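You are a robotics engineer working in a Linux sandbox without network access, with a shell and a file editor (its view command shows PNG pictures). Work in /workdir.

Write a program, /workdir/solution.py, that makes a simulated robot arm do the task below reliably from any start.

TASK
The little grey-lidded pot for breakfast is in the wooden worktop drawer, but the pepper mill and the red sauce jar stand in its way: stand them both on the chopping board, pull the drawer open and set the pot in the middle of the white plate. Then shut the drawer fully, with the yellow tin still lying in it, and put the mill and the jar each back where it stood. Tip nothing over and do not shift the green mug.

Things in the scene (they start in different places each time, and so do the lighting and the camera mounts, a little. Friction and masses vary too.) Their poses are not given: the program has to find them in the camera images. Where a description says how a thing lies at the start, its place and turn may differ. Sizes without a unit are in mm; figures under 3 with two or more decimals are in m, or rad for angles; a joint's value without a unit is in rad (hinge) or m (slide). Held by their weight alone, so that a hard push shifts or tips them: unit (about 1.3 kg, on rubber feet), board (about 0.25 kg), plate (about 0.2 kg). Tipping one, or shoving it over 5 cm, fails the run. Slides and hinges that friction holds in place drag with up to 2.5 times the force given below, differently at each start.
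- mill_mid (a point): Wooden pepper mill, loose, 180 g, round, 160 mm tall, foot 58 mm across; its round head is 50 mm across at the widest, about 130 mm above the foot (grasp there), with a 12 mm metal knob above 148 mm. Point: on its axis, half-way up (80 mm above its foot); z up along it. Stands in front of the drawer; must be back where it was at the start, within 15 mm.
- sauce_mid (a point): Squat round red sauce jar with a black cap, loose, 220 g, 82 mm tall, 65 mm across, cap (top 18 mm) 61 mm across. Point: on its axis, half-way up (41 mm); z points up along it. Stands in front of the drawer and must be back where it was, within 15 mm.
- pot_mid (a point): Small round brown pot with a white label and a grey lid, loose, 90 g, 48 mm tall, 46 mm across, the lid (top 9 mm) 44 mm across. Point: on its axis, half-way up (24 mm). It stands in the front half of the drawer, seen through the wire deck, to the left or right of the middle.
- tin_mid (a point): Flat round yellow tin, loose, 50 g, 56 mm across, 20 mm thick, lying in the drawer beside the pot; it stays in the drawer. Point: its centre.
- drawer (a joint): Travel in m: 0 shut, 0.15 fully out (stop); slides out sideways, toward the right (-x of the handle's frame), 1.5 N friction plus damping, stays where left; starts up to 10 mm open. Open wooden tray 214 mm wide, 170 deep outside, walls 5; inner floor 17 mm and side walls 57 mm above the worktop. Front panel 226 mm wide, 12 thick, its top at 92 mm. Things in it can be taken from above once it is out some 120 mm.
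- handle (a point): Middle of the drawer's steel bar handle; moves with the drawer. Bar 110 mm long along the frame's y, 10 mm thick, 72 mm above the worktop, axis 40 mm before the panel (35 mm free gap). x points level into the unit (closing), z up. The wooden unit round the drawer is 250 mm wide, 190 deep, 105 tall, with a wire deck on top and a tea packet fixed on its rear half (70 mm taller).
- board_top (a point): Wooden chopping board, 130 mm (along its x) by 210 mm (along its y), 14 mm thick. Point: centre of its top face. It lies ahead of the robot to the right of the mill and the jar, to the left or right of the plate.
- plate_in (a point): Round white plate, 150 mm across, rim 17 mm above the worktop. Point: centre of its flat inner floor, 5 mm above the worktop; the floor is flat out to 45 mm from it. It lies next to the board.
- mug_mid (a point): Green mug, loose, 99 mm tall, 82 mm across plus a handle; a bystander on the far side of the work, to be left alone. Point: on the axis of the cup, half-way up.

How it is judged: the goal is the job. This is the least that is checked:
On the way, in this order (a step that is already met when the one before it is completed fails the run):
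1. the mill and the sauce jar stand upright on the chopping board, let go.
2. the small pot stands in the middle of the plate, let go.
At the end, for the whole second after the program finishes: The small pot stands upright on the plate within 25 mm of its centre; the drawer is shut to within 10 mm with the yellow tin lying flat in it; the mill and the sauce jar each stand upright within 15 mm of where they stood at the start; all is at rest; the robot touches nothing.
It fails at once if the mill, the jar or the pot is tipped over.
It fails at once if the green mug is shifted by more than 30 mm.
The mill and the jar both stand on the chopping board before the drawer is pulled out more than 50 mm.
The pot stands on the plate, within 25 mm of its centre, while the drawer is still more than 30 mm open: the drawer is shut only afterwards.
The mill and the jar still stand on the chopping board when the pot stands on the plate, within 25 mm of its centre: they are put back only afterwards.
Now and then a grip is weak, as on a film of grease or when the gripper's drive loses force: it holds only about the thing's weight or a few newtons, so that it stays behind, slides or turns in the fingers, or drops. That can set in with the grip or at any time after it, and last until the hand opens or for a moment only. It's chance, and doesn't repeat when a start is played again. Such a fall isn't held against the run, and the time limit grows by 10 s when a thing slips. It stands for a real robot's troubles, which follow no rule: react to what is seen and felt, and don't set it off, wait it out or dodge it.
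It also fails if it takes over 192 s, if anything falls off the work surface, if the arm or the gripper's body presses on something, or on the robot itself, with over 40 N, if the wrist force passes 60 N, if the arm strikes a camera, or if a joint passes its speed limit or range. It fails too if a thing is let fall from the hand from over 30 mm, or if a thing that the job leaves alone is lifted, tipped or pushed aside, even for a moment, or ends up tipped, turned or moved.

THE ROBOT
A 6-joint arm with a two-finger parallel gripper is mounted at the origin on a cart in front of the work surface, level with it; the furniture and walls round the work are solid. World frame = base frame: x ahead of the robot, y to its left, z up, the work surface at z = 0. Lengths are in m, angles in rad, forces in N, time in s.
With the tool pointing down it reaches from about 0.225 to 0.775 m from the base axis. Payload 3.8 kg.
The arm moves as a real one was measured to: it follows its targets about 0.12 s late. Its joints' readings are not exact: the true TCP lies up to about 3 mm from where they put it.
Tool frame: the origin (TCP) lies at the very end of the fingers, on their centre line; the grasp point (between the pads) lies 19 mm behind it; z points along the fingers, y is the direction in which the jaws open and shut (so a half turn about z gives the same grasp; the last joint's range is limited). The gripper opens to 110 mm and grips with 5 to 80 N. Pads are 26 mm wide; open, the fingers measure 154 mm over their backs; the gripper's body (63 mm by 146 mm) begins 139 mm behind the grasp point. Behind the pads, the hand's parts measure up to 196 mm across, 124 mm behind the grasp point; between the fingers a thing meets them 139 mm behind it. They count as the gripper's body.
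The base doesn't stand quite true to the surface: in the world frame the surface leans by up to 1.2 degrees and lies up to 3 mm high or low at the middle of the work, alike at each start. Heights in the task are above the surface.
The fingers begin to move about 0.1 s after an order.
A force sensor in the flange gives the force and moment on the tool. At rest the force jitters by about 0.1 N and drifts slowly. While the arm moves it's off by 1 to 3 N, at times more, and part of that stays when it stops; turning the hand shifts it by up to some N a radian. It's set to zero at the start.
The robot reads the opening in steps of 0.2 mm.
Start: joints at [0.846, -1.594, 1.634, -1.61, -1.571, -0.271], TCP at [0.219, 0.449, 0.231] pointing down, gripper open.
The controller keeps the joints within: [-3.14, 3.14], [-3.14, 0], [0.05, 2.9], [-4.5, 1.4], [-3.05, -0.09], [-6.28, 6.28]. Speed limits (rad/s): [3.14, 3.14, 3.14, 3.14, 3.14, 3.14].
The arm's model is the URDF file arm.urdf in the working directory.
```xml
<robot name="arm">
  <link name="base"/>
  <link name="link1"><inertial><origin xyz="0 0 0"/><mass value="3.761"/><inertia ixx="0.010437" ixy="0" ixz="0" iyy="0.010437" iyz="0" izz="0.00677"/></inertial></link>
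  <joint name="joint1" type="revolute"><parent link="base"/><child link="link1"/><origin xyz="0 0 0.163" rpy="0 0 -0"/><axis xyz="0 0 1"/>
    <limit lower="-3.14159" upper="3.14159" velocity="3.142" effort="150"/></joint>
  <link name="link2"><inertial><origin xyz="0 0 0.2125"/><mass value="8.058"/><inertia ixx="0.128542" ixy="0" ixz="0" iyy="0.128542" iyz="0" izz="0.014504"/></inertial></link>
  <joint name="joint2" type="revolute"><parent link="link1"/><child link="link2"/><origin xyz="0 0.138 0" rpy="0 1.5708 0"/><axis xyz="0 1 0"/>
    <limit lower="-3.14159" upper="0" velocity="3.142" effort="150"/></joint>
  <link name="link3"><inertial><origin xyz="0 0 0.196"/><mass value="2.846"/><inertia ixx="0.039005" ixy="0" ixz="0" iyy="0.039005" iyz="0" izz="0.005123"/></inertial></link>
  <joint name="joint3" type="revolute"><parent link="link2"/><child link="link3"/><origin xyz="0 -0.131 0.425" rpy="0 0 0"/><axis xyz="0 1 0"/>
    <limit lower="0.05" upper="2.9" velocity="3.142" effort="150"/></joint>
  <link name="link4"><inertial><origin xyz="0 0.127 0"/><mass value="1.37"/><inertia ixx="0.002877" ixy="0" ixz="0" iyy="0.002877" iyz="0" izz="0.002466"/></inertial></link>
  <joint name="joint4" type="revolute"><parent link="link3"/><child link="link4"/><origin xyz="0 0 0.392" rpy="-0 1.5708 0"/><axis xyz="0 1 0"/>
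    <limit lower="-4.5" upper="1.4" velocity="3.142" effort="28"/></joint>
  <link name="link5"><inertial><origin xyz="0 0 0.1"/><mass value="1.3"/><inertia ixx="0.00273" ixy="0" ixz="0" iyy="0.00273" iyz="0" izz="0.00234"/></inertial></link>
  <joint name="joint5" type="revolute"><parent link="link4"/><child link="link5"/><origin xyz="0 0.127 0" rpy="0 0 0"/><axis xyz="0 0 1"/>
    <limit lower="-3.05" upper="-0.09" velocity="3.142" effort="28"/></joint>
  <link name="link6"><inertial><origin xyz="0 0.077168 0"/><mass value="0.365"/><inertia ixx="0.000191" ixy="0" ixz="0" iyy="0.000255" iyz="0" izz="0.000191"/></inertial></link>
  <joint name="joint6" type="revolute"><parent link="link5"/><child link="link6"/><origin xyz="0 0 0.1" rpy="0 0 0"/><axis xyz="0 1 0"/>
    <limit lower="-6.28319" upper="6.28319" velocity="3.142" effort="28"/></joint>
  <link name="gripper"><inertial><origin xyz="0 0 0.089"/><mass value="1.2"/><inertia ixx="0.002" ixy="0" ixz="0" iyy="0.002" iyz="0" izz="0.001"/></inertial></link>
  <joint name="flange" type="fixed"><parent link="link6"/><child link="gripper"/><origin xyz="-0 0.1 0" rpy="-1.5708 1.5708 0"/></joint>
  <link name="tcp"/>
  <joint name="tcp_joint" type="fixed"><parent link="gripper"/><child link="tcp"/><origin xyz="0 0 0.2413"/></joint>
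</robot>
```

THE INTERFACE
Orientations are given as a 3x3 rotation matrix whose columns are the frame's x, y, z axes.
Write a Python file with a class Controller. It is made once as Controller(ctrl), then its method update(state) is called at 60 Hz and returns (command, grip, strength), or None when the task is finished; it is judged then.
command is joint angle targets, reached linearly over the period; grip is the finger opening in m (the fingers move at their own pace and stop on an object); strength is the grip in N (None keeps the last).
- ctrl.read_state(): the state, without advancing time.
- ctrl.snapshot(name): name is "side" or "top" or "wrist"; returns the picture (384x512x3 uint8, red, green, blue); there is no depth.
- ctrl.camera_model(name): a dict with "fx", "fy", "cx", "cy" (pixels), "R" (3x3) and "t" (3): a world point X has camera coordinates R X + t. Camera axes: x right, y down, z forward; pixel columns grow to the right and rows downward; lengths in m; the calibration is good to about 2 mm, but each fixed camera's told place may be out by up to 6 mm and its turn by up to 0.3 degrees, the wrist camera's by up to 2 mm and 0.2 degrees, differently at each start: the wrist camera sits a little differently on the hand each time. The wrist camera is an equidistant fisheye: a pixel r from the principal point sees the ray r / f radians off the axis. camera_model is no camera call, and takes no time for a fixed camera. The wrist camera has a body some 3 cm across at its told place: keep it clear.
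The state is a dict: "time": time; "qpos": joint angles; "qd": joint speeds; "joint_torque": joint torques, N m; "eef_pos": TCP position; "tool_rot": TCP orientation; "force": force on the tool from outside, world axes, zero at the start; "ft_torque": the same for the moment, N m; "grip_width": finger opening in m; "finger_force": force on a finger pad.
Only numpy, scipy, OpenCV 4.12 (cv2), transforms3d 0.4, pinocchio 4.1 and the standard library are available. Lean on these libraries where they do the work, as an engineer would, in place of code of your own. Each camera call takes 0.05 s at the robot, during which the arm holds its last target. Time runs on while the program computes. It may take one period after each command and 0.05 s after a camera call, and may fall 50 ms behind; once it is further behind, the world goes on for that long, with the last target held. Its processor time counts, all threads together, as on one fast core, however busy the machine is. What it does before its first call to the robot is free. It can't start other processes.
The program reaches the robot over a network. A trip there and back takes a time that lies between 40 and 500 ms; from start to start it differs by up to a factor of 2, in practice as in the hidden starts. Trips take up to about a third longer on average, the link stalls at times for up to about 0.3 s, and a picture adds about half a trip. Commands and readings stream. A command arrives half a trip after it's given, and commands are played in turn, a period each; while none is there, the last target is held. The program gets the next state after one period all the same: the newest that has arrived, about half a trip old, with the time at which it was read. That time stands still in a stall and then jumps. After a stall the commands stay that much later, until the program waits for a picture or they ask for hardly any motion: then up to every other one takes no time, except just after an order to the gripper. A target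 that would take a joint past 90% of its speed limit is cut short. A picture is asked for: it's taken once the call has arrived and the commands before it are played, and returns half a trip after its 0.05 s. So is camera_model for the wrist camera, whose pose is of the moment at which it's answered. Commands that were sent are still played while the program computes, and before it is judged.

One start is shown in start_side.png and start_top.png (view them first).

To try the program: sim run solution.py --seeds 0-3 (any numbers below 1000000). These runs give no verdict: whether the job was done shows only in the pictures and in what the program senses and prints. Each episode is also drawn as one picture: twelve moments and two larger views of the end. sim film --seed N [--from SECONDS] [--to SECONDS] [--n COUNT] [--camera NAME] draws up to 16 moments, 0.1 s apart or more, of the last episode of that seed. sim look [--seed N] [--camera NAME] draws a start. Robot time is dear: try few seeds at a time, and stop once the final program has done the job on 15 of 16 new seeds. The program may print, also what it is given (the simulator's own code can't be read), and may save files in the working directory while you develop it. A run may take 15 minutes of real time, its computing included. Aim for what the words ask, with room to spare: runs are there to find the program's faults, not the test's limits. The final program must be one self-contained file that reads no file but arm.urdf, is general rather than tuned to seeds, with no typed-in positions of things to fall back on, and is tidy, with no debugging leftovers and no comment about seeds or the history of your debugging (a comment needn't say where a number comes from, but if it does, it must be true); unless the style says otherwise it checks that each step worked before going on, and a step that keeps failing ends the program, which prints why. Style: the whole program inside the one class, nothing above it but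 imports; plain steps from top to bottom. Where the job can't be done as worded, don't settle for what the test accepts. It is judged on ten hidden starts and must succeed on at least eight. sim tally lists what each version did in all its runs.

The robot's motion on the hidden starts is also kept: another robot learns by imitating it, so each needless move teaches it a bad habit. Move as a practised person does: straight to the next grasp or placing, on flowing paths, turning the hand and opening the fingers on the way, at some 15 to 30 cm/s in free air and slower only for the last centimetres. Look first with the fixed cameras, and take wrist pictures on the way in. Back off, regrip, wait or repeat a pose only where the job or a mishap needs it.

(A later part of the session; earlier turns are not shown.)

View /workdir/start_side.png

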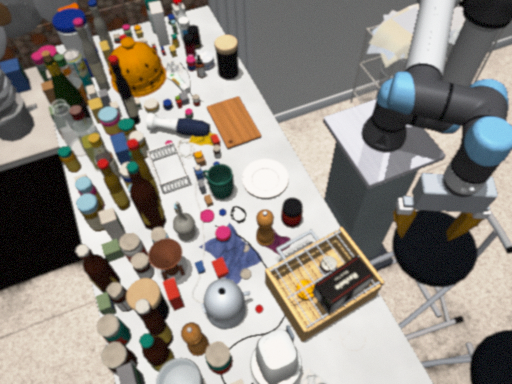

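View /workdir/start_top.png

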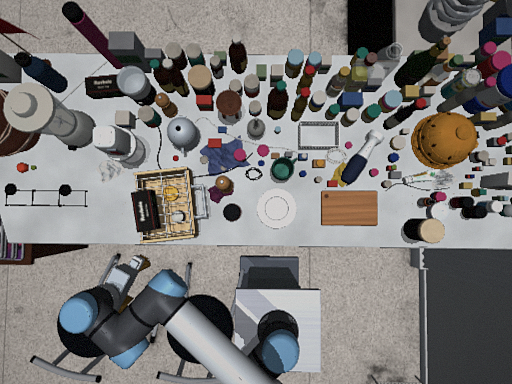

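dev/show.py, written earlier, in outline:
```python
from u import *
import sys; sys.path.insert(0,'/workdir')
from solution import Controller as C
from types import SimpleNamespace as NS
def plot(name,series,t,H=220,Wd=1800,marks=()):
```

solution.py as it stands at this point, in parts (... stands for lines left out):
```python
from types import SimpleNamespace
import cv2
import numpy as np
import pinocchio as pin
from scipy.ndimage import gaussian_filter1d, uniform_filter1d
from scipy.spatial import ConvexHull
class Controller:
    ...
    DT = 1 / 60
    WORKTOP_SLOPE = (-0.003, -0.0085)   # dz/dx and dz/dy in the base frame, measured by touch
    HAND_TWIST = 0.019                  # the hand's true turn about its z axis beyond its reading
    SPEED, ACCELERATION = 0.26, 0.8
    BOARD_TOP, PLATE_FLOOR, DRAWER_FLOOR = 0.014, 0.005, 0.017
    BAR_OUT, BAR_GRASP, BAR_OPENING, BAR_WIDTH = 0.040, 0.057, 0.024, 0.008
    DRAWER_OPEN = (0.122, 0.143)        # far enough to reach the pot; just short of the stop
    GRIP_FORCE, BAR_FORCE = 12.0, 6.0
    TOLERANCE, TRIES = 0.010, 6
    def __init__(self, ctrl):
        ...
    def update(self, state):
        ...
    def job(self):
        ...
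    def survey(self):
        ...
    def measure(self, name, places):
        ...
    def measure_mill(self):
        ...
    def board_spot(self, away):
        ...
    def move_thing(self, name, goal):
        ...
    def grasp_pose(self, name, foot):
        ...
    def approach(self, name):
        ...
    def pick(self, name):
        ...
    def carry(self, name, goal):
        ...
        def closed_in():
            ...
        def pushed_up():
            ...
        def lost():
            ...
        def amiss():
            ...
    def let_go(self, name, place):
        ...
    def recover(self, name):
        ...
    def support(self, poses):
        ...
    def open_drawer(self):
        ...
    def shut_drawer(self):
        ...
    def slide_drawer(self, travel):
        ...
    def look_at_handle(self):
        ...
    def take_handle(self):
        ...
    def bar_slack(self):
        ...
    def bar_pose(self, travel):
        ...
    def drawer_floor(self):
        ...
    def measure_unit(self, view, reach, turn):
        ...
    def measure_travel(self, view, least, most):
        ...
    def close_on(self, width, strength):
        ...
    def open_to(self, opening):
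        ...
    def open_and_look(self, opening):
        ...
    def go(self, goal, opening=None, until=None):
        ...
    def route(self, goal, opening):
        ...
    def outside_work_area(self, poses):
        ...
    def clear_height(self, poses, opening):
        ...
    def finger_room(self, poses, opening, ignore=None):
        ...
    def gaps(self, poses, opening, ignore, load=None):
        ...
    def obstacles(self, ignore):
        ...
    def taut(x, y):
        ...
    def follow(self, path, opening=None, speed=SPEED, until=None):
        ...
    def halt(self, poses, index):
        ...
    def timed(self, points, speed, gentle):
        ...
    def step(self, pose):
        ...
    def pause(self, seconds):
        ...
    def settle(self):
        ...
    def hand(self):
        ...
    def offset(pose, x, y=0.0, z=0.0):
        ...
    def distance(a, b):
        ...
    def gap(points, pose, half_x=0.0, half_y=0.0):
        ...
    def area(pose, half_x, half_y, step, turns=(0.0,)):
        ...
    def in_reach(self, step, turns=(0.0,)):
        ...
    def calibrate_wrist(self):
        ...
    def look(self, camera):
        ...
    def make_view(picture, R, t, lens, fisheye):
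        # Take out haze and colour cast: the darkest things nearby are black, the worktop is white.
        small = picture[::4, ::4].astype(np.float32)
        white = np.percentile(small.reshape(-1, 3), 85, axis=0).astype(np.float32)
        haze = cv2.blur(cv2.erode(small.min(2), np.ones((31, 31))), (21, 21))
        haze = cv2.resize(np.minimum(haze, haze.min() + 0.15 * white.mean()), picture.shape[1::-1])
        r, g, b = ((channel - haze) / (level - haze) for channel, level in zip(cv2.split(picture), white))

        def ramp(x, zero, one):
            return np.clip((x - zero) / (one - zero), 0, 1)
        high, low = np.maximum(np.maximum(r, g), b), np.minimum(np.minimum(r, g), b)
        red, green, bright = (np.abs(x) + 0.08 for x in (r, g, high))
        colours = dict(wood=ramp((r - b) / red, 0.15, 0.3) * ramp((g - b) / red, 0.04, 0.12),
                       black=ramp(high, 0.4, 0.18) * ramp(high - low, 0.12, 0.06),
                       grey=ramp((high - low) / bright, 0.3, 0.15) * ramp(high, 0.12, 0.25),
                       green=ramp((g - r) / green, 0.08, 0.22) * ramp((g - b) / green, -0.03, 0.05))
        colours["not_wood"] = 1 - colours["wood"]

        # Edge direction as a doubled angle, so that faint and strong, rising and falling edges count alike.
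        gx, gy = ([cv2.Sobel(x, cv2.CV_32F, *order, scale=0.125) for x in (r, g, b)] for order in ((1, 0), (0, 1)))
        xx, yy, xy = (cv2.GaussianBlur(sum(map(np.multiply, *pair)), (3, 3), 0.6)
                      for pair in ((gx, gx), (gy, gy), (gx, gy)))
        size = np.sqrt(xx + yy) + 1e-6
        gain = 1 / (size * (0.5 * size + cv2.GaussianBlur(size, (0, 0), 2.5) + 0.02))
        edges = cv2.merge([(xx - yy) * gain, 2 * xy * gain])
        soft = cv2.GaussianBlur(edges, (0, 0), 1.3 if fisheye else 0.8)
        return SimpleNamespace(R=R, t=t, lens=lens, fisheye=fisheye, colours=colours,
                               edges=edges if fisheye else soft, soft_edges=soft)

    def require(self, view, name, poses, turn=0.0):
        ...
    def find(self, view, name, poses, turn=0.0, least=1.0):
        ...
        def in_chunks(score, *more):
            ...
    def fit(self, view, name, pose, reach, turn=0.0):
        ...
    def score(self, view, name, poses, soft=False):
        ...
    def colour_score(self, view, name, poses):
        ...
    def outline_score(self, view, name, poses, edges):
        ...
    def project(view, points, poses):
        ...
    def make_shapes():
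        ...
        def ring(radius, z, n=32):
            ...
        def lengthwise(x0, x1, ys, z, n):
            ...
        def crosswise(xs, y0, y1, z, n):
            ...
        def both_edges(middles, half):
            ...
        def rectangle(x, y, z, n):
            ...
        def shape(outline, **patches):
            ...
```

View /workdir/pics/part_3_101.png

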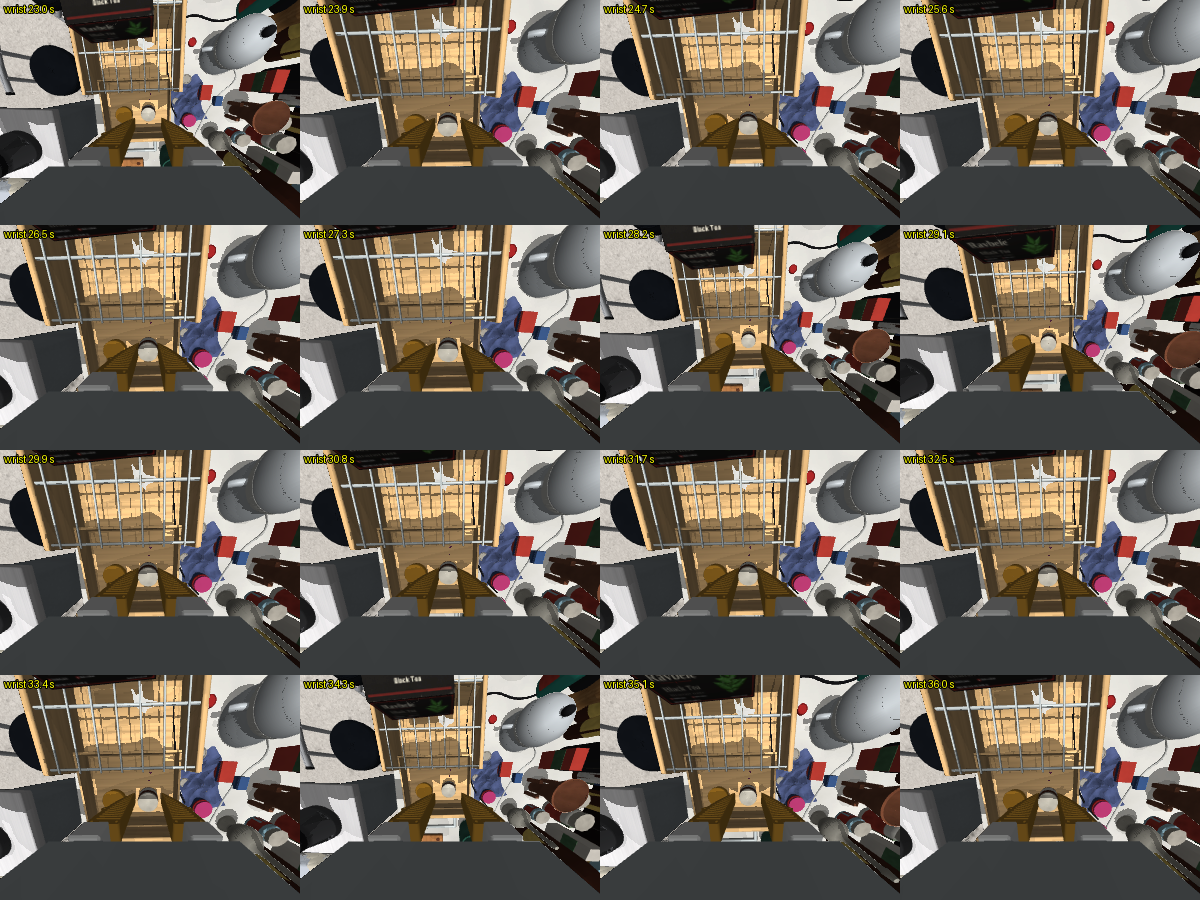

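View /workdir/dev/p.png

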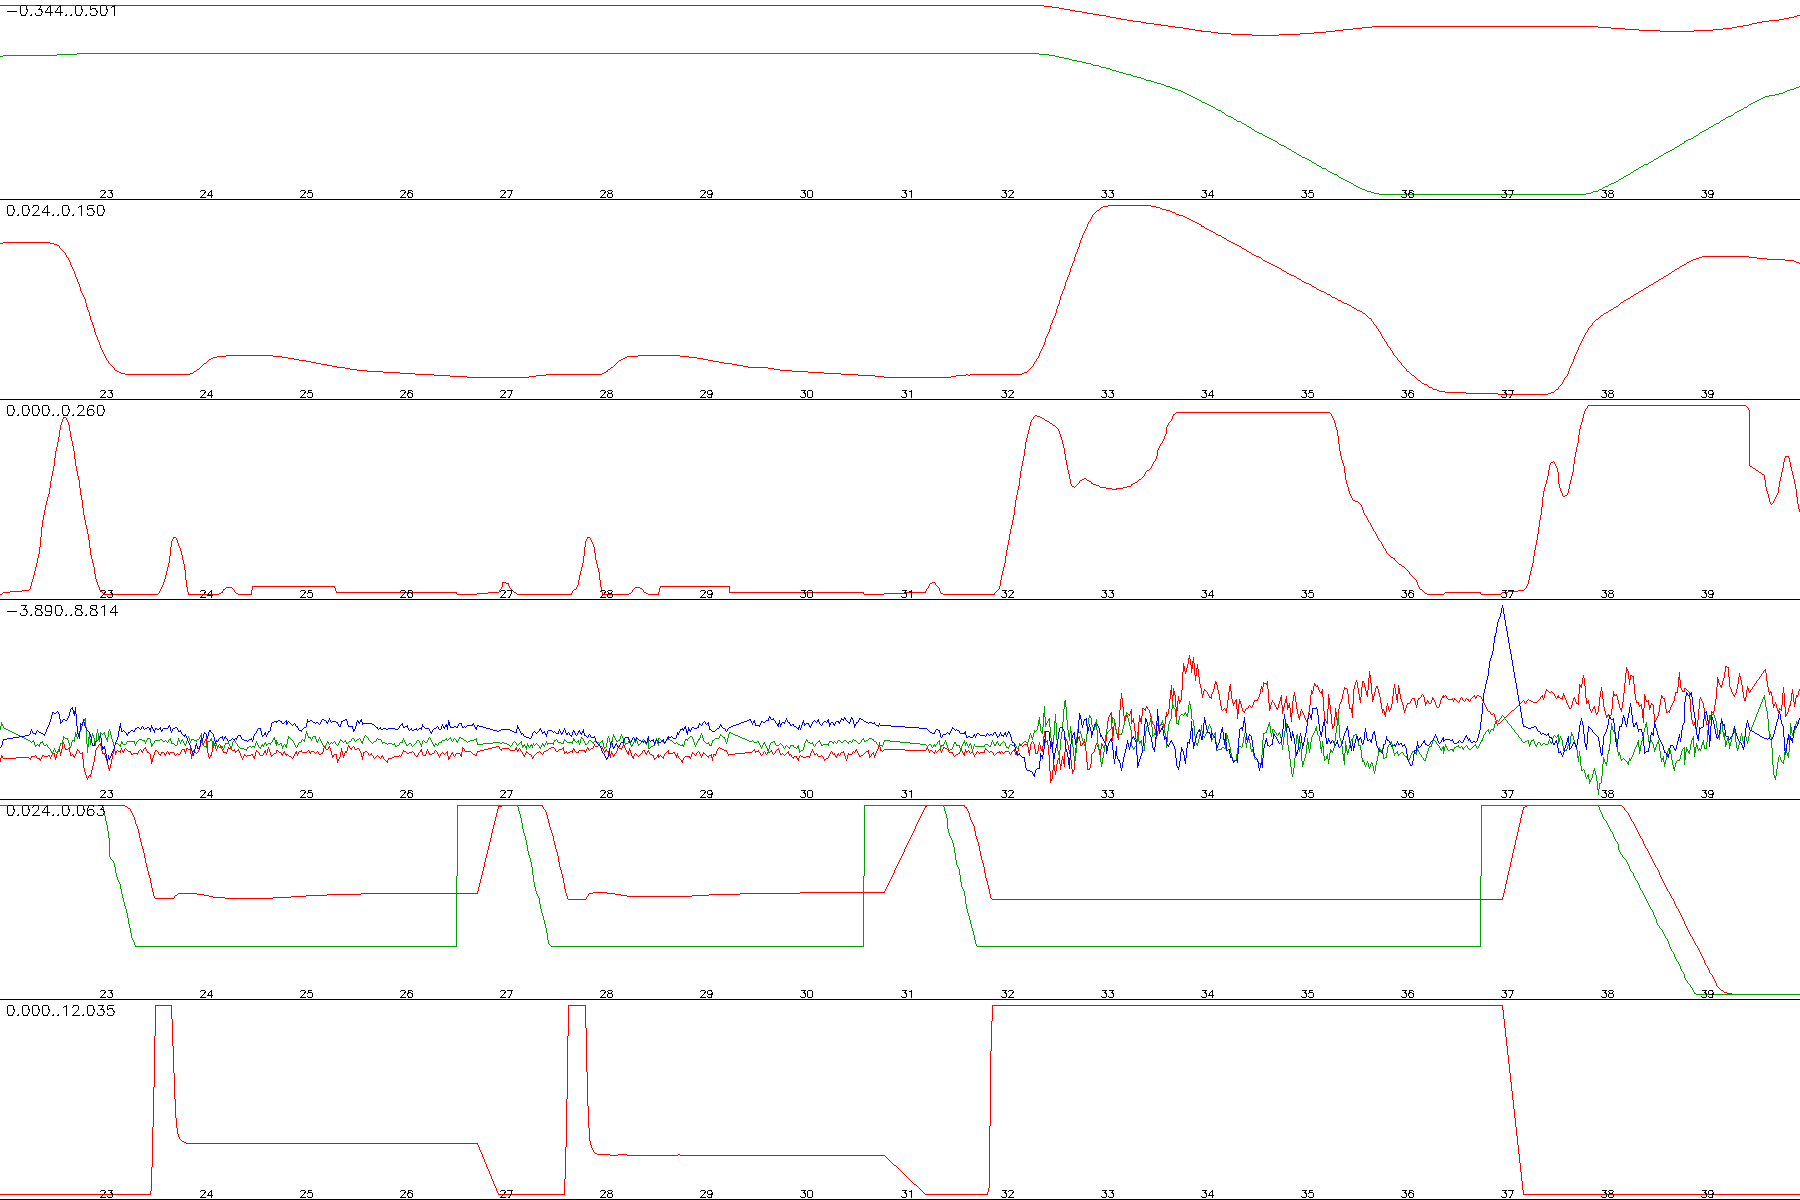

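```bash
cd /workdir/dev; cat tail_fault.py; cat > sc.py <<'E'
from show import *
for s in [1,10,11,12,13,14,15,16,17,18]:
    r=get(s); o=[]
    for p in r.pics:
        best={}
        for n,q,e in p['fits']:
            if n not in best or e>best[n]: best[n]=e
        if p['fish']: o+= [f"{n}:{e:.2f}" for n,e in best.items()]
    print(s,' '.join(o))
E
python3 sc.py; cd ..; sim film --seed 101 --from 26.7 --to 27.4 --n 4 --camera wrist
```

```text


import pickle as _pk, hashlib as _hl, time as _tm
_Base = Controller
class Controller(_Base):
    def __init__(s, ctrl):
        s._log=[]; s._pics=[]; s._ev=[]
        super().__init__(ctrl)
        s._id=_hl.md5(np.asarray(ctrl.camera_model('top')['t']).tobytes()).hexdigest()[:6]
    def _say(s,t): s._ev.append((s.state['time'],t))
    def make_view(s,picture,R,t,lens,fish):
        s._pics.append(dict(time=s.state['time'],img=picture,R=R,t=t,lens=lens,fish=fish,at={k:v.copy() for k,v in s.at.items()},travel=s.travel,hand=s.hand(),target=s.target.copy(),fits=[]))
        return _Base.make_view(picture,R,t,lens,fish)
    def fit(s,view,name,pose,*a,**k):
        r=super().fit(view,name,pose,*a,**k); s._pics[-1]['fits'].append((name,r[0].copy(),r[1])); return r
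    def measure_travel(s,*a,**k):
        r=super().measure_travel(*a,**k); s._pics[-1]['fits'].append(('drawer',s.offset(s.at['unit'],-s.travel),s.travel)); return r
    def update(s,st):
        t0=_tm.process_time()
        try: r=super().update(st)
        except Exception:
            import traceback; print(traceback.format_exc()); r=None
        g=s.steps; names=[]
        while g is not None and getattr(g,'gi_frame',None): names.append(g.gi_frame.f_code.co_name); g=g.gi_yieldfrom
        s._log.append((st,s.target.copy(),s.grip,s.hand(),'/'.join(names[1:]),_tm.process_time()-t0))
        odd='carry' in names and st['finger_force']<.5 and not getattr(s,'_odd',0) or np.linalg.norm(st['force'])>35
        s._odd='carry' in names and st['finger_force']<.5
        if r is None:
            s.look('top'); s.look('wrist')
        if r is None or odd:
            _pk.dump((s._log,s._pics,s.at),open(f'/workdir/dev/data/r_{s._id}.pkl','wb')); print('log',s._id)
        return r

_Logged = Controller
class Controller(_Logged):
    """Dev only: let the fingers part during the first pull and the first push."""
    def __init__(s, ctrl):
        s._n=0; s._k=-999; super().__init__(ctrl)
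    def take_handle(s):
        yield from super().take_handle(); s._n+=1; s._k=0
    def update(s,st):
        r=super().update(st); s._k+=1
        if r and s._n in (1,3) and s._k>20 and s.grip==0: return r[0],min(.008+(s._k-20)*.001,.03),r[2]
        return r
1 mill:1.69 mill:1.62 mill:1.63 jar:1.65 jar:1.52 jar:1.48 deck:1.44 drawer:0.00 pot:1.71 pot:1.70 pot:1.72 deck:1.42 drawer:0.00 jar:1.54 jar:1.51 mill:1.62
10 mill:1.68 mill:1.67 jar:1.66 jar:1.51 deck:1.44 drawer:0.00 pot:1.71 pot:1.29 pot:1.29 pot:1.39 pot:1.34
11 mill:1.73 mill:1.65 jar:1.68 jar:1.56 deck:1.43 drawer:0.00 pot:1.78 pot:1.78 pot:1.66 deck:1.41 drawer:-0.00
12 mill:1.62 mill:1.68 jar:1.66 jar:1.46 deck:1.44 drawer:0.00 pot:1.69 pot:1.73 deck:1.40 drawer:0.00 jar:1.51 mill:1.67
13 mill:1.70 mill:1.69 jar:1.66 jar:1.48 deck:1.44 drawer:0.00 pot:1.69 pot:1.71 deck:1.42 drawer:0.00 jar:1.47 mill:1.67
14 mill:1.72 mill:1.59 jar:1.61 jar:1.46 deck:1.42 drawer:0.01 pot:1.70 pot:1.64 deck:1.41 drawer:0.00 jar:1.49 mill:1.65
15 mill:1.74 mill:1.66 jar:1.56 jar:1.44 deck:1.44 drawer:0.01 pot:1.69 pot:1.73 deck:1.39 drawer:0.00 jar:1.49 mill:1.66
16 mill:1.70 mill:1.62 jar:1.63 jar:1.42 deck:1.45 drawer:0.01 pot:1.73 pot:1.70 deck:1.44 drawer:0.00 jar:1.51 mill:1.61
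17 mill:1.76 mill:1.66 jar:1.66 jar:1.50 deck:1.45 drawer:0.00 pot:1.69 pot:1.62 pot:1.61 pot:1.73 deck:1.38 drawer:0.00 jar:1.53 mill:1.70
18 mill:1.76 mill:1.55 jar:1.64 jar:1.46 deck:1.43 drawer:0.01 drawer:0.09 drawer:0.13 pot:1.74 pot:1.71 deck:1.41 drawer:0.00 jar:1.51 mill:1.72
picture: /workdir/pics/part_4_101.png
```

View /workdir/pics/part_4_101.png

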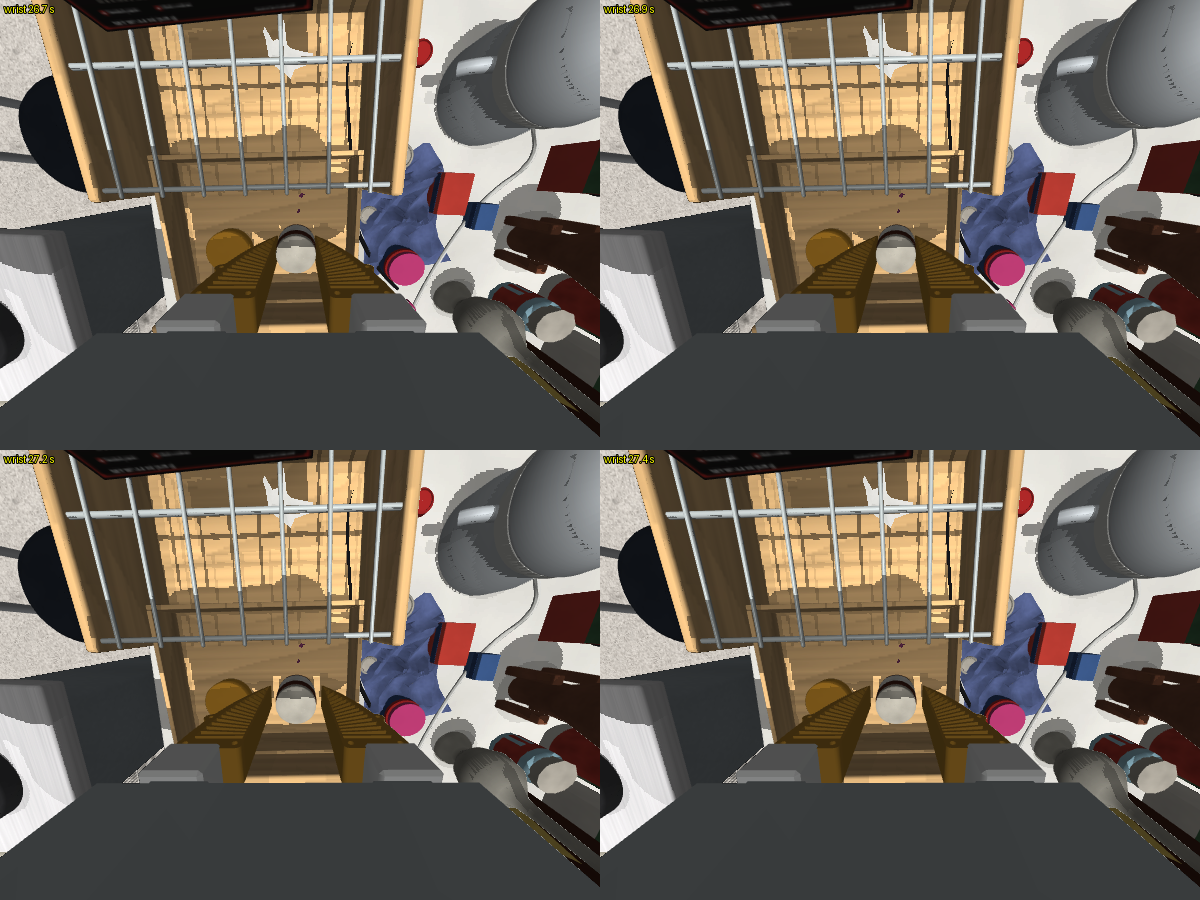

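```bash
cd /workdir/dev; cat u.py; cat t2.py | head -60; cat > wb.py <<'E'
from show import *
def w_old(p):
    small=p[::4,::4].astype(np.float32); return np.percentile(small.reshape(-1,3),85,axis=0)
def w_new(p):
    px=p[::4,::4].astype(np.float32).reshape(-1,3); low=px.min(1)
    a,b=np.percentile(low,(85,97)); c=np.median(px[(low>=a)&(low<=b)],0)
    a=np.percentile(low,90); d=np.median(px[low>=a],0)
    return c,d
f=lambda w: f"{w[0]/w[1]:.2f},{w[2]/w[1]:.2f}"
im=cv2.imread('/workdir/pics/part_4_101.png')[450:,:600,::-1]; im=cv2.resize(im,(512,384),interpolation=cv2.INTER_AREA)
print('101',w_old(im),w_new(im), im[222,252])
for s in [1,11,12,13,14,15,16,17,18]:
    r=get(s); print(s)
    for k,g in (('old',w_old),('mid',lambda p:w_new(p)[0]),('top',lambda p:w_new(p)[1])):
        print('  ',k,' '.join(f(g(p['img'])) for p in r.pics[:11]))
E
python3 wb.py
```

```text
import numpy as np, cv2, pickle
np.set_printoptions(precision=4,suppress=True,linewidth=160)
def load(s): return pickle.load(open(f'/workdir/dev/data/s{s}.pkl','rb'))
def proj(m,X,fish=False):
    c=X@np.array(m['R']).T+m['t']
    if fish:
        r=np.hypot(c[...,0],c[...,1])+1e-12; k=np.arctan2(r,c[...,2])/r
    else: k=1/c[...,2]
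    return np.stack([m['fx']*c[...,0]*k+m['cx'],m['fy']*c[...,1]*k+m['cy']],-1)
def ortho(img,m,z,x0=.72,x1=.28,y0=.62,y1=-.48,res=.002,fish=False):
    xs=np.arange(x0,x1,-res); ys=np.arange(y0,y1,-res)
    X=np.stack(np.broadcast_arrays(xs[:,None],ys[None],z),-1)
    p=proj(m,X,fish).astype(np.float32)
    return cv2.remap(img,p[...,0],p[...,1],cv2.INTER_CUBIC)
def tile(l,n):
    while len(l)%n: l=l+[np.zeros_like(l[0])]
    return np.vstack([np.hstack(l[i:i+n]) for i in range(0,len(l),n)])
def save(p,im): cv2.imwrite('/workdir/dev/'+p,im[...,::-1] if im.ndim==3 else im)
def surf():
    n=np.array([.003,.0085,1.]); n/=np.linalg.norm(n)
    x=np.array([1,0,0.])-n[0]*n; x/=np.linalg.norm(x)
    return np.c_[x,np.cross(n,x),n],np.array([0,0,.0001])
def tos(m):
    R,t=surf(); m=dict(m); m['t']=m['R']@t+m['t']; m['R']=m['R']@R; return m
from u import *
import sys,time,os; os.chdir('/workdir'); sys.path.insert(0,'/workdir')
from solution import Controller
class Fake:
    def __init__(s,d): s.d=d
    def read_state(s): return s.d['s1']
    def snapshot(s,n): return s.d[n]
    def camera_model(s,n): return s.d[n+'_m']
if __name__=='__main__':
  for s in range(20):
    c=Controller(Fake(load(s))); Q={}
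    f=c.fit
    def fit(v,n,*a):
        r=f(v,n,*a); Q.setdefault(n,[]).append(r[1]); return r
    c.fit=fit
    t=time.process_time(); c.survey(); t=time.process_time()-t
    print(s,f'{t:.2f}',c.at['unit'],' '.join(f'{n}:{max(q):.2f}' for n,q in Q.items()), c.at['plate'][:2],c.at['jar'][:2],c.at['mill'][:2],c.at['pot'][:2])
101 [215. 196. 162.] (array([217., 216., 213.], dtype=float32), array([227., 225., 220.], dtype=float32)) [197 191 178]
1
   old 1.03,0.95 1.05,0.93 1.05,0.94 1.05,0.92 1.05,0.93 1.05,0.93 1.04,0.93 1.06,0.93 1.10,0.90 1.12,0.82 1.05,0.93
   mid 1.02,0.95 1.03,0.94 1.03,0.94 1.05,0.93 1.03,0.95 1.03,0.94 1.03,0.93 1.05,0.93 1.05,0.93 1.05,0.93 1.05,0.93
   top 1.03,0.95 1.03,0.94 1.03,0.95 1.05,0.93 1.03,0.95 1.03,0.95 1.03,0.95 1.05,0.93 1.05,0.93 1.04,0.93 1.04,0.93
11
   old 1.02,0.98 1.05,0.96 1.03,0.96 1.04,0.97 1.03,0.96 1.05,0.96 1.10,0.93 1.10,0.93 1.04,0.96 1.05,0.97
   mid 1.02,0.98 1.04,0.97 1.03,0.97 1.03,0.97 1.04,0.96 1.03,0.96 1.04,0.96 1.04,0.96 1.04,0.96 1.03,0.97
   top 1.02,0.99 1.03,0.97 1.02,0.98 1.03,0.97 1.03,0.97 1.03,0.97 1.03,0.96 1.04,0.96 1.02,0.93 1.03,0.97
12
   old 1.00,0.99 1.01,0.98 1.00,0.98 1.00,0.98 1.00,0.98 1.01,0.98 1.09,0.94 1.01,0.98 1.01,0.97 1.00,0.98 1.01,0.98
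   mid 1.01,0.99 1.00,0.99 1.00,0.98 1.00,0.98 1.00,0.99 1.00,0.97 1.00,0.99 1.00,0.97 1.01,0.98 1.00,0.98 1.00,0.98
   top 1.00,0.99 1.00,0.98 1.00,0.98 1.00,0.98 1.00,0.98 1.00,0.98 1.00,0.99 1.01,0.97 1.00,0.97 1.00,0.98 1.00,0.98
13
   old 1.01,0.98 1.03,0.95 1.01,0.96 1.04,0.96 1.01,0.97 1.02,0.96 1.08,0.93 1.01,0.97 1.04,0.96 1.05,0.96 1.03,0.96
   mid 1.01,0.98 1.00,0.98 1.01,0.96 1.00,0.97 1.01,0.97 1.01,0.96 1.01,0.96 1.01,0.97 1.01,0.97 1.00,0.98 1.00,0.97
   top 1.01,0.98 1.00,0.98 1.01,0.97 1.00,0.98 1.00,0.97 1.01,0.96 1.01,0.98 1.00,0.96 1.01,0.97 1.00,0.98 1.01,0.98
14
   old 1.03,0.98 1.06,0.95 1.03,0.95 1.06,0.95 1.02,0.97 1.04,0.95 1.10,0.94 1.03,0.95 1.05,0.95 1.07,0.96 1.06,0.96
   mid 1.03,0.98 1.04,0.96 1.03,0.95 1.03,0.95 1.02,0.97 1.03,0.95 1.04,0.96 1.03,0.95 1.04,0.95 1.03,0.95 1.03,0.95
   top 1.02,0.98 1.03,0.96 1.03,0.98 1.03,0.95 1.02,0.97 1.03,0.95 1.03,0.96 1.03,0.95 1.03,0.95 1.02,0.96 1.03,0.95
15
   old 1.00,0.99 1.03,0.96 1.01,0.97 1.03,0.97 1.01,0.97 1.02,0.97 1.12,0.87 1.01,0.97 1.02,0.98 1.03,0.98 1.05,0.97
   mid 1.00,1.00 1.01,0.98 1.01,0.98 1.01,0.98 1.01,0.99 1.01,0.98 1.02,0.96 1.01,0.98 1.01,0.98 1.00,0.99 1.00,0.99
   top 1.00,1.00 1.01,0.98 1.01,0.98 1.00,0.99 1.00,0.99 1.01,0.99 1.01,0.99 1.01,0.98 1.01,0.98 1.00,0.99 1.00,0.99
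16
   old 1.01,0.98 1.07,0.97 1.01,0.95 1.04,0.96 1.01,0.97 1.03,0.96 1.14,0.92 1.02,0.95 1.03,0.95 1.02,0.96 1.07,0.96
   mid 1.00,0.98 1.01,0.97 1.01,0.96 1.01,0.95 1.01,0.97 1.02,0.95 1.01,0.96 1.02,0.96 1.02,0.96 1.01,0.96 1.01,0.97
   top 1.00,0.99 1.01,0.97 1.01,0.96 1.01,0.97 1.01,0.99 1.01,0.96 1.01,0.96 1.02,0.95 1.01,0.96 1.01,0.97 1.01,0.97
17
   old 1.04,0.94 1.03,0.91 1.04,0.91 1.05,0.91 1.03,0.92 1.05,0.91 1.12,0.91 1.19,0.79 1.19,0.79 1.05,0.92 1.06,0.91
   mid 1.05,0.94 1.03,0.92 1.04,0.91 1.03,0.91 1.03,0.93 1.04,0.91 1.05,0.92 1.04,0.92 1.04,0.92 1.04,0.91 1.05,0.91
   top 1.04,0.95 1.03,0.93 1.03,0.92 1.02,0.91 1.03,0.93 1.05,0.91 1.04,0.91 1.04,0.92 1.04,0.92 1.03,0.94 1.05,0.91
18
   old 1.02,0.97 1.04,0.94 1.03,0.93 1.04,0.94 1.03,0.93 1.03,0.93 1.04,0.93 1.04,0.93 1.10,0.93 1.04,0.94 1.04,0.94
   mid 1.02,0.97 1.03,0.93 1.03,0.94 1.03,0.94 1.03,0.93 1.03,0.93 1.04,0.94 1.03,0.93 1.04,0.94 1.03,0.93 1.03,0.93
   top 1.02,0.97 1.03,0.94 1.03,0.94 1.03,0.94 1.02,0.93 1.03,0.93 1.03,0.93 1.04,0.94 1.03,0.94 1.03,0.93 1.03,0.93
```

```bash
cd /workdir; cp solution.py dev/old_solution.py; (cd dev; OPENBLAS_NUM_THREADS=1 python3 t2.py > t2_old.txt)
python3 - <<'E'
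s=open('solution.py').read()
a="""        white = np.percentile(small.reshape(-1, 3), 85, axis=0).astype(np.float32)
"""
b="""        paleness = small.min(2)
        tint = np.median(small[paleness >= np.percentile(paleness, 90)], axis=0)
        white = np.float32(tint / tint[1] * np.percentile(small[..., 1], 85))
"""
assert a in s
s=s.replace(a,b).replace("cv2.erode(small.min(2), np.ones","cv2.erode(paleness, np.ones").replace("the darkest things nearby are black, the worktop is white.","the darkest things nearby are black, the palest are white.")
open('solution.py','w').write(s)
E
cd dev; OPENBLAS_NUM_THREADS=1 python3 t2.py > t2_new.txt; paste -d'\n' t2_old.txt t2_new.txt | cut -c1-200
cat > wb2.py <<'E'
from show import *
from old_solution import Controller as O
import os; os.chdir('/workdir')
c=C.__new__(C); c.shapes=C.make_shapes()
D={}
for s in [1,2,3,4,5,7,8,9,10,11,12,13,14,15,16,17,18]:
    try: r=get(s)
    except Exception as e: continue
    for p in r.pics:
        best={}
        for n,q,e in p['fits']:
            if n not in best or e>best[n][1]: best[n]=(q,e)
        vs=[K.make_view(p['img'],p['R'],p['t'],p['lens'],p['fish']) for K in (O,C)]
        for n,(q,e) in best.items():
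            if n in c.shapes and len(q)==4: D.setdefault((n,p['fish']),[]).append([c.score(v,n,q[None])[0] for v in vs]+[s])
for k,v in D.items():
    v=np.array(v); print(k,len(v),'old',np.sort(v[:,0])[:6].round(2),'new',np.sort(v[:,1])[:6].round(2),'diff',(v[:,1]-v[:,0]).min().round(2),(v[:,1]-v[:,0]).max().round(2))
im=cv2.imread('/workdir/pics/part_4_101.png')[450:,:600,::-1]; im=cv2.resize(im,(512,384),interpolation=cv2.INTER_AREA)
for K in (O,C): print(K.make_view(im,None,None,None,True).colours['grey'][210:228,244:262].mean())
E
OPENBLAS_NUM_THREADS=1 python3 wb2.py
```

```text
0 0.41 [0.4549 0.3366 0.     1.5368] unit:1.31 board:1.76 mug:1.70 plate:1.52 pot:1.42 mill:1.49 jar:1.47 [0.45   0.0285] [0.4997 0.212 ] [0.3944 0.2201] [0.4136 0.402 ]
0 0.36 [0.4549 0.3366 0.     1.5368] unit:1.31 board:1.76 mug:1.70 plate:1.52 pot:1.42 mill:1.49 jar:1.47 [0.45   0.0285] [0.4997 0.212 ] [0.3944 0.2201] [0.4136 0.402 ]
1 0.45 [0.4628 0.3748 0.     1.6868] unit:1.27 board:1.83 mug:1.65 plate:1.57 pot:1.34 mill:1.38 jar:1.74 [ 0.466 -0.019] [0.4228 0.2347] [0.5299 0.2401] [0.5017 0.4347]
1 0.35 [0.4629 0.375  0.     1.6908] unit:1.27 board:1.83 mug:1.66 plate:1.57 pot:1.34 mill:1.38 jar:1.74 [ 0.466 -0.019] [0.4229 0.2347] [0.5296 0.24  ] [0.5015 0.4351]
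2 0.39 [0.4467 0.3323 0.     1.5448] unit:1.34 board:1.74 mug:1.63 plate:1.55 pot:1.24 mill:1.36 jar:1.73 [ 0.39   -0.3485] [0.3958 0.203 ] [0.503  0.2063] [0.4993 0.4124]
2 0.35 [0.4467 0.3323 0.     1.5448] unit:1.34 board:1.74 mug:1.63 plate:1.55 pot:1.24 mill:1.36 jar:1.73 [ 0.39   -0.3485] [0.3958 0.203 ] [0.503  0.2063] [0.4993 0.4124]
3 0.34 [0.4611 0.3446 0.     1.6248] unit:1.25 board:1.84 mug:1.70 plate:1.51 pot:1.39 mill:1.52 jar:1.60 [ 0.4115 -0.2565] [0.5243 0.2028] [0.414  0.2064] [0.408  0.4013]
3 0.36 [0.4611 0.3446 0.     1.6248] unit:1.25 board:1.84 mug:1.70 plate:1.51 pot:1.39 mill:1.52 jar:1.60 [ 0.4115 -0.2565] [0.5243 0.2028] [0.414  0.2064] [0.408  0.4013]
4 0.35 [0.4515 0.317  0.     1.5428] unit:1.30 board:1.82 mug:1.67 plate:1.46 pot:1.44 mill:1.54 jar:1.62 [ 0.3835 -0.2765] [0.4973 0.1822] [0.3927 0.1801] [0.5001 0.3717]
4 0.34 [0.4515 0.317  0.     1.5428] unit:1.30 board:1.82 mug:1.67 plate:1.46 pot:1.44 mill:1.54 jar:1.62 [ 0.3835 -0.2765] [0.4973 0.1822] [0.3927 0.1801] [0.5001 0.3717]
5 0.33 [0.4545 0.3914 0.     1.5908] unit:1.25 board:1.83 mug:1.64 plate:1.47 pot:1.44 mill:1.47 jar:1.69 [ 0.424  -0.0455] [0.5064 0.272 ] [0.4053 0.2534] [0.4989 0.4488]
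5 0.34 [0.4545 0.3914 0.     1.5908] unit:1.26 board:1.83 mug:1.64 plate:1.47 pot:1.44 mill:1.47 jar:1.69 [ 0.424  -0.0455] [0.5064 0.272 ] [0.4053 0.2534] [0.4989 0.4488]
6 0.39 [0.4595 0.2865 0.     1.5988] unit:1.24 board:1.84 mug:1.45 plate:1.40 pot:1.37 mill:1.42 jar:1.67 [ 0.428  -0.3635] [0.4102 0.155 ] [0.5205 0.1456] [0.4113 0.3472]
6 0.35 [0.4595 0.2865 0.     1.5988] unit:1.25 board:1.84 mug:1.45 plate:1.40 pot:1.37 mill:1.42 jar:1.67 [ 0.428  -0.3635] [0.4102 0.155 ] [0.5205 0.1456] [0.4113 0.3472]
7 0.38 [0.4635 0.3415 0.     1.5708] unit:1.31 board:1.84 mug:1.68 plate:1.56 pot:1.40 mill:1.40 jar:1.83 [ 0.3925 -0.3565] [0.4175 0.218 ] [0.52   0.2075] [0.418  0.4015]
7 0.35 [0.4635 0.3415 0.     1.5708] unit:1.31 board:1.84 mug:1.68 plate:1.56 pot:1.40 mill:1.40 jar:1.83 [ 0.3925 -0.3565] [0.4175 0.218 ] [0.52   0.2075] [0.4175 0.4015]
8 0.34 [0.4626 0.3362 0.     1.6768] unit:1.22 board:1.83 mug:1.75 plate:1.51 pot:1.34 mill:1.50 jar:1.57 [ 0.42   -0.1045] [0.5296 0.2076] [0.4247 0.1964] [0.4118 0.3926]
8 0.34 [0.4626 0.3362 0.     1.6768] unit:1.23 board:1.82 mug:1.75 plate:1.51 pot:1.34 mill:1.50 jar:1.57 [ 0.42   -0.1045] [0.5296 0.2076] [0.4247 0.1964] [0.4118 0.3926]
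9 0.36 [0.4711 0.2785 0.     1.6528] unit:1.30 board:1.74 mug:1.70 plate:1.57 pot:1.23 mill:1.42 jar:1.82 [0.504 0.022] [0.4253 0.1523] [0.5405 0.1488] [0.42  0.339]
9 0.39 [0.4711 0.2785 0.     1.6528] unit:1.30 board:1.74 mug:1.70 plate:1.57 pot:1.23 mill:1.42 jar:1.82 [0.504 0.022] [0.4253 0.1523] [0.5405 0.1488] [0.42  0.339]
10 0.39 [0.4663 0.2905 0.     1.5648] unit:1.36 board:1.85 mug:1.53 plate:1.61 pot:1.38 mill:1.49 jar:1.52 [ 0.4205 -0.2615] [0.5126 0.1697] [0.4074 0.1509] [0.5061 0.3448]
10 0.34 [0.4663 0.2905 0.     1.5648] unit:1.36 board:1.85 mug:1.52 plate:1.61 pot:1.38 mill:1.49 jar:1.52 [ 0.4205 -0.2615] [0.5126 0.1697] [0.4074 0.1509] [0.5061 0.3448]
11 0.41 [0.451  0.2589 0.     1.5508] unit:1.31 board:1.71 mug:1.57 plate:1.58 pot:1.34 mill:1.47 jar:1.79 [ 0.4    -0.2595] [0.4999 0.1289] [0.3995 0.1369] [0.4026 0.3179]
11 0.52 [0.451  0.2589 0.     1.5508] unit:1.31 board:1.71 mug:1.57 plate:1.58 pot:1.34 mill:1.47 jar:1.79 [ 0.4    -0.2595] [0.4999 0.1289] [0.3995 0.1369] [0.4026 0.3179]
12 0.34 [0.4495 0.3576 0.     1.5608] unit:1.31 board:1.82 mug:1.66 plate:1.55 pot:1.34 mill:1.42 jar:1.83 [0.4395 0.0635] [0.394  0.2166] [0.5067 0.2325] [0.4036 0.4185]
12 0.35 [0.4495 0.3576 0.     1.5608] unit:1.31 board:1.82 mug:1.66 plate:1.55 pot:1.34 mill:1.42 jar:1.83 [0.4395 0.0635] [0.394  0.2166] [0.5067 0.2325] [0.4036 0.4185]
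13 0.34 [0.472  0.279  0.     1.5908] unit:1.33 board:1.82 mug:1.57 plate:1.64 pot:1.29 mill:1.54 jar:1.69 [0.4615 0.0305] [0.5259 0.1581] [0.4165 0.1544] [0.4291 0.3487]
13 0.38 [0.472  0.279  0.     1.5908] unit:1.33 board:1.82 mug:1.57 plate:1.64 pot:1.29 mill:1.54 jar:1.69 [0.4615 0.0305] [0.5259 0.1581] [0.4165 0.1544] [0.4291 0.3487]
14 0.32 [0.4706 0.3323 0.     1.6728] unit:1.25 board:1.83 mug:1.58 plate:1.54 pot:1.30 mill:1.37 jar:1.75 [ 0.447 -0.307] [0.4283 0.1958] [0.5342 0.2121] [0.5111 0.4033]
14 0.33 [0.4706 0.3323 0.     1.6728] unit:1.25 board:1.83 mug:1.58 plate:1.54 pot:1.30 mill:1.37 jar:1.75 [ 0.447 -0.307] [0.4283 0.1958] [0.5342 0.2122] [0.5111 0.4033]
15 0.35 [0.4605 0.3435 0.     1.5548] unit:1.34 board:1.82 mug:1.48 plate:1.44 pot:1.41 mill:1.46 jar:1.34 [0.442  0.0295] [0.5066 0.2257] [0.3998 0.2089] [0.4226 0.4126]
15 0.39 [0.4605 0.3435 0.     1.5548] unit:1.34 board:1.82 mug:1.47 plate:1.44 pot:1.40 mill:1.46 jar:1.34 [0.442  0.0295] [0.5066 0.2257] [0.3998 0.2089] [0.4226 0.4126]
16 0.34 [0.4692 0.3077 0.     1.6008] unit:1.31 board:1.81 mug:1.63 plate:1.51 pot:1.41 mill:1.43 jar:1.82 [ 0.419 -0.084] [0.4146 0.16  ] [0.5319 0.1841] [0.4153 0.3706]
16 0.39 [0.4692 0.3077 0.     1.6008] unit:1.31 board:1.81 mug:1.64 plate:1.51 pot:1.41 mill:1.43 jar:1.82 [ 0.419 -0.084] [0.4146 0.16  ] [0.5319 0.1841] [0.4153 0.3706]
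17 0.35 [0.451  0.3355 0.     1.6028] unit:1.30 board:1.84 mug:1.36 plate:1.61 pot:1.31 mill:1.42 jar:1.77 [ 0.3985 -0.343 ] [0.4014 0.1978] [0.5097 0.1913] [0.4893 0.4207]
17 0.40 [0.451  0.3355 0.     1.6028] unit:1.30 board:1.84 mug:1.35 plate:1.61 pot:1.31 mill:1.42 jar:1.77 [ 0.3985 -0.343 ] [0.4014 0.1978] [0.5097 0.1913] [0.4893 0.4207]
18 0.36 [0.4553 0.3456 0.     1.5448] unit:1.30 board:1.82 mug:1.72 plate:1.54 pot:1.32 mill:1.37 jar:1.68 [ 0.4565 -0.003 ] [0.3994 0.2165] [0.5082 0.2081] [0.412  0.4132]
18 0.39 [0.4556 0.346  0.     1.5468] unit:1.30 board:1.82 mug:1.72 plate:1.54 pot:1.32 mill:1.37 jar:1.68 [ 0.4565 -0.003 ] [0.3994 0.2168] [0.5083 0.2082] [0.4122 0.4131]
19 0.38 [0.4568 0.3307 0.     1.5568] unit:1.36 board:1.81 mug:1.63 plate:1.55 pot:1.38 mill:1.34 jar:1.61 [0.429 0.031] [0.3985 0.204 ] [0.5056 0.213 ] [0.4073 0.4024]
19 0.55 [0.4568 0.3307 0.     1.5568] unit:1.36 board:1.81 mug:1.63 plate:1.55 pot:1.38 mill:1.34 jar:1.60 [0.429 0.031] [0.3985 0.204 ] [0.5056 0.213 ] [0.4073 0.4019]
('unit', False) 17 old [1.22 1.24 1.25 1.25 1.27 1.29] new [1.23 1.24 1.25 1.26 1.27 1.29] diff -0.0 0.01
('board', False) 17 old [1.71 1.73 1.74 1.81 1.82 1.82] new [1.71 1.73 1.74 1.81 1.82 1.82] diff -0.0 0.0
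('mug', False) 17 old [1.34 1.46 1.57 1.59 1.6  1.62] new [1.35 1.46 1.56 1.59 1.6  1.62] diff -0.01 0.01
('plate', False) 17 old [1.45 1.45 1.46 1.5  1.51 1.52] new [1.44 1.45 1.46 1.5  1.51 1.52] diff -0.0 0.0
('pot', False) 13 old [1.23 1.29 1.3  1.31 1.32 1.33] new [1.23 1.29 1.3  1.31 1.32 1.33] diff -0.0 0.0
('mill', False) 17 old [1.35 1.37 1.38 1.38 1.4  1.42] new [1.35 1.37 1.38 1.38 1.4  1.42] diff -0.0 0.0
('jar', False) 17 old [1.39 1.57 1.57 1.59 1.63 1.68] new [1.39 1.57 1.57 1.59 1.63 1.68] diff -0.0 0.0
('mill', True) 50 old [1.55 1.58 1.59 1.61 1.62 1.62] new [1.55 1.58 1.59 1.62 1.62 1.62] diff -0.0 0.01
('jar', True) 51 old [1.38 1.42 1.44 1.46 1.46 1.46] new [1.37 1.41 1.44 1.46 1.46 1.46] diff -0.01 0.0
('deck', True) 25 old [1.38 1.39 1.4  1.4  1.41 1.41] new [1.38 1.39 1.4  1.4  1.41 1.41] diff -0.0 0.0
('drawer', True) 43 old [0.73 0.88 0.93 0.96 1.03 1.03] new [0.73 0.88 0.93 0.95 1.03 1.04] diff -0.0 0.03
('pot', True) 46 old [1.15 1.29 1.29 1.34 1.39 1.47] new [1.15 1.29 1.31 1.34 1.39 1.47] diff -0.08 0.1
('unit', True) 12 old [0.8  0.81 0.85 0.87 0.92 0.93] new [0.8  0.82 0.85 0.87 0.92 0.93] diff -0.0 0.01
0.95404977
1.0
```

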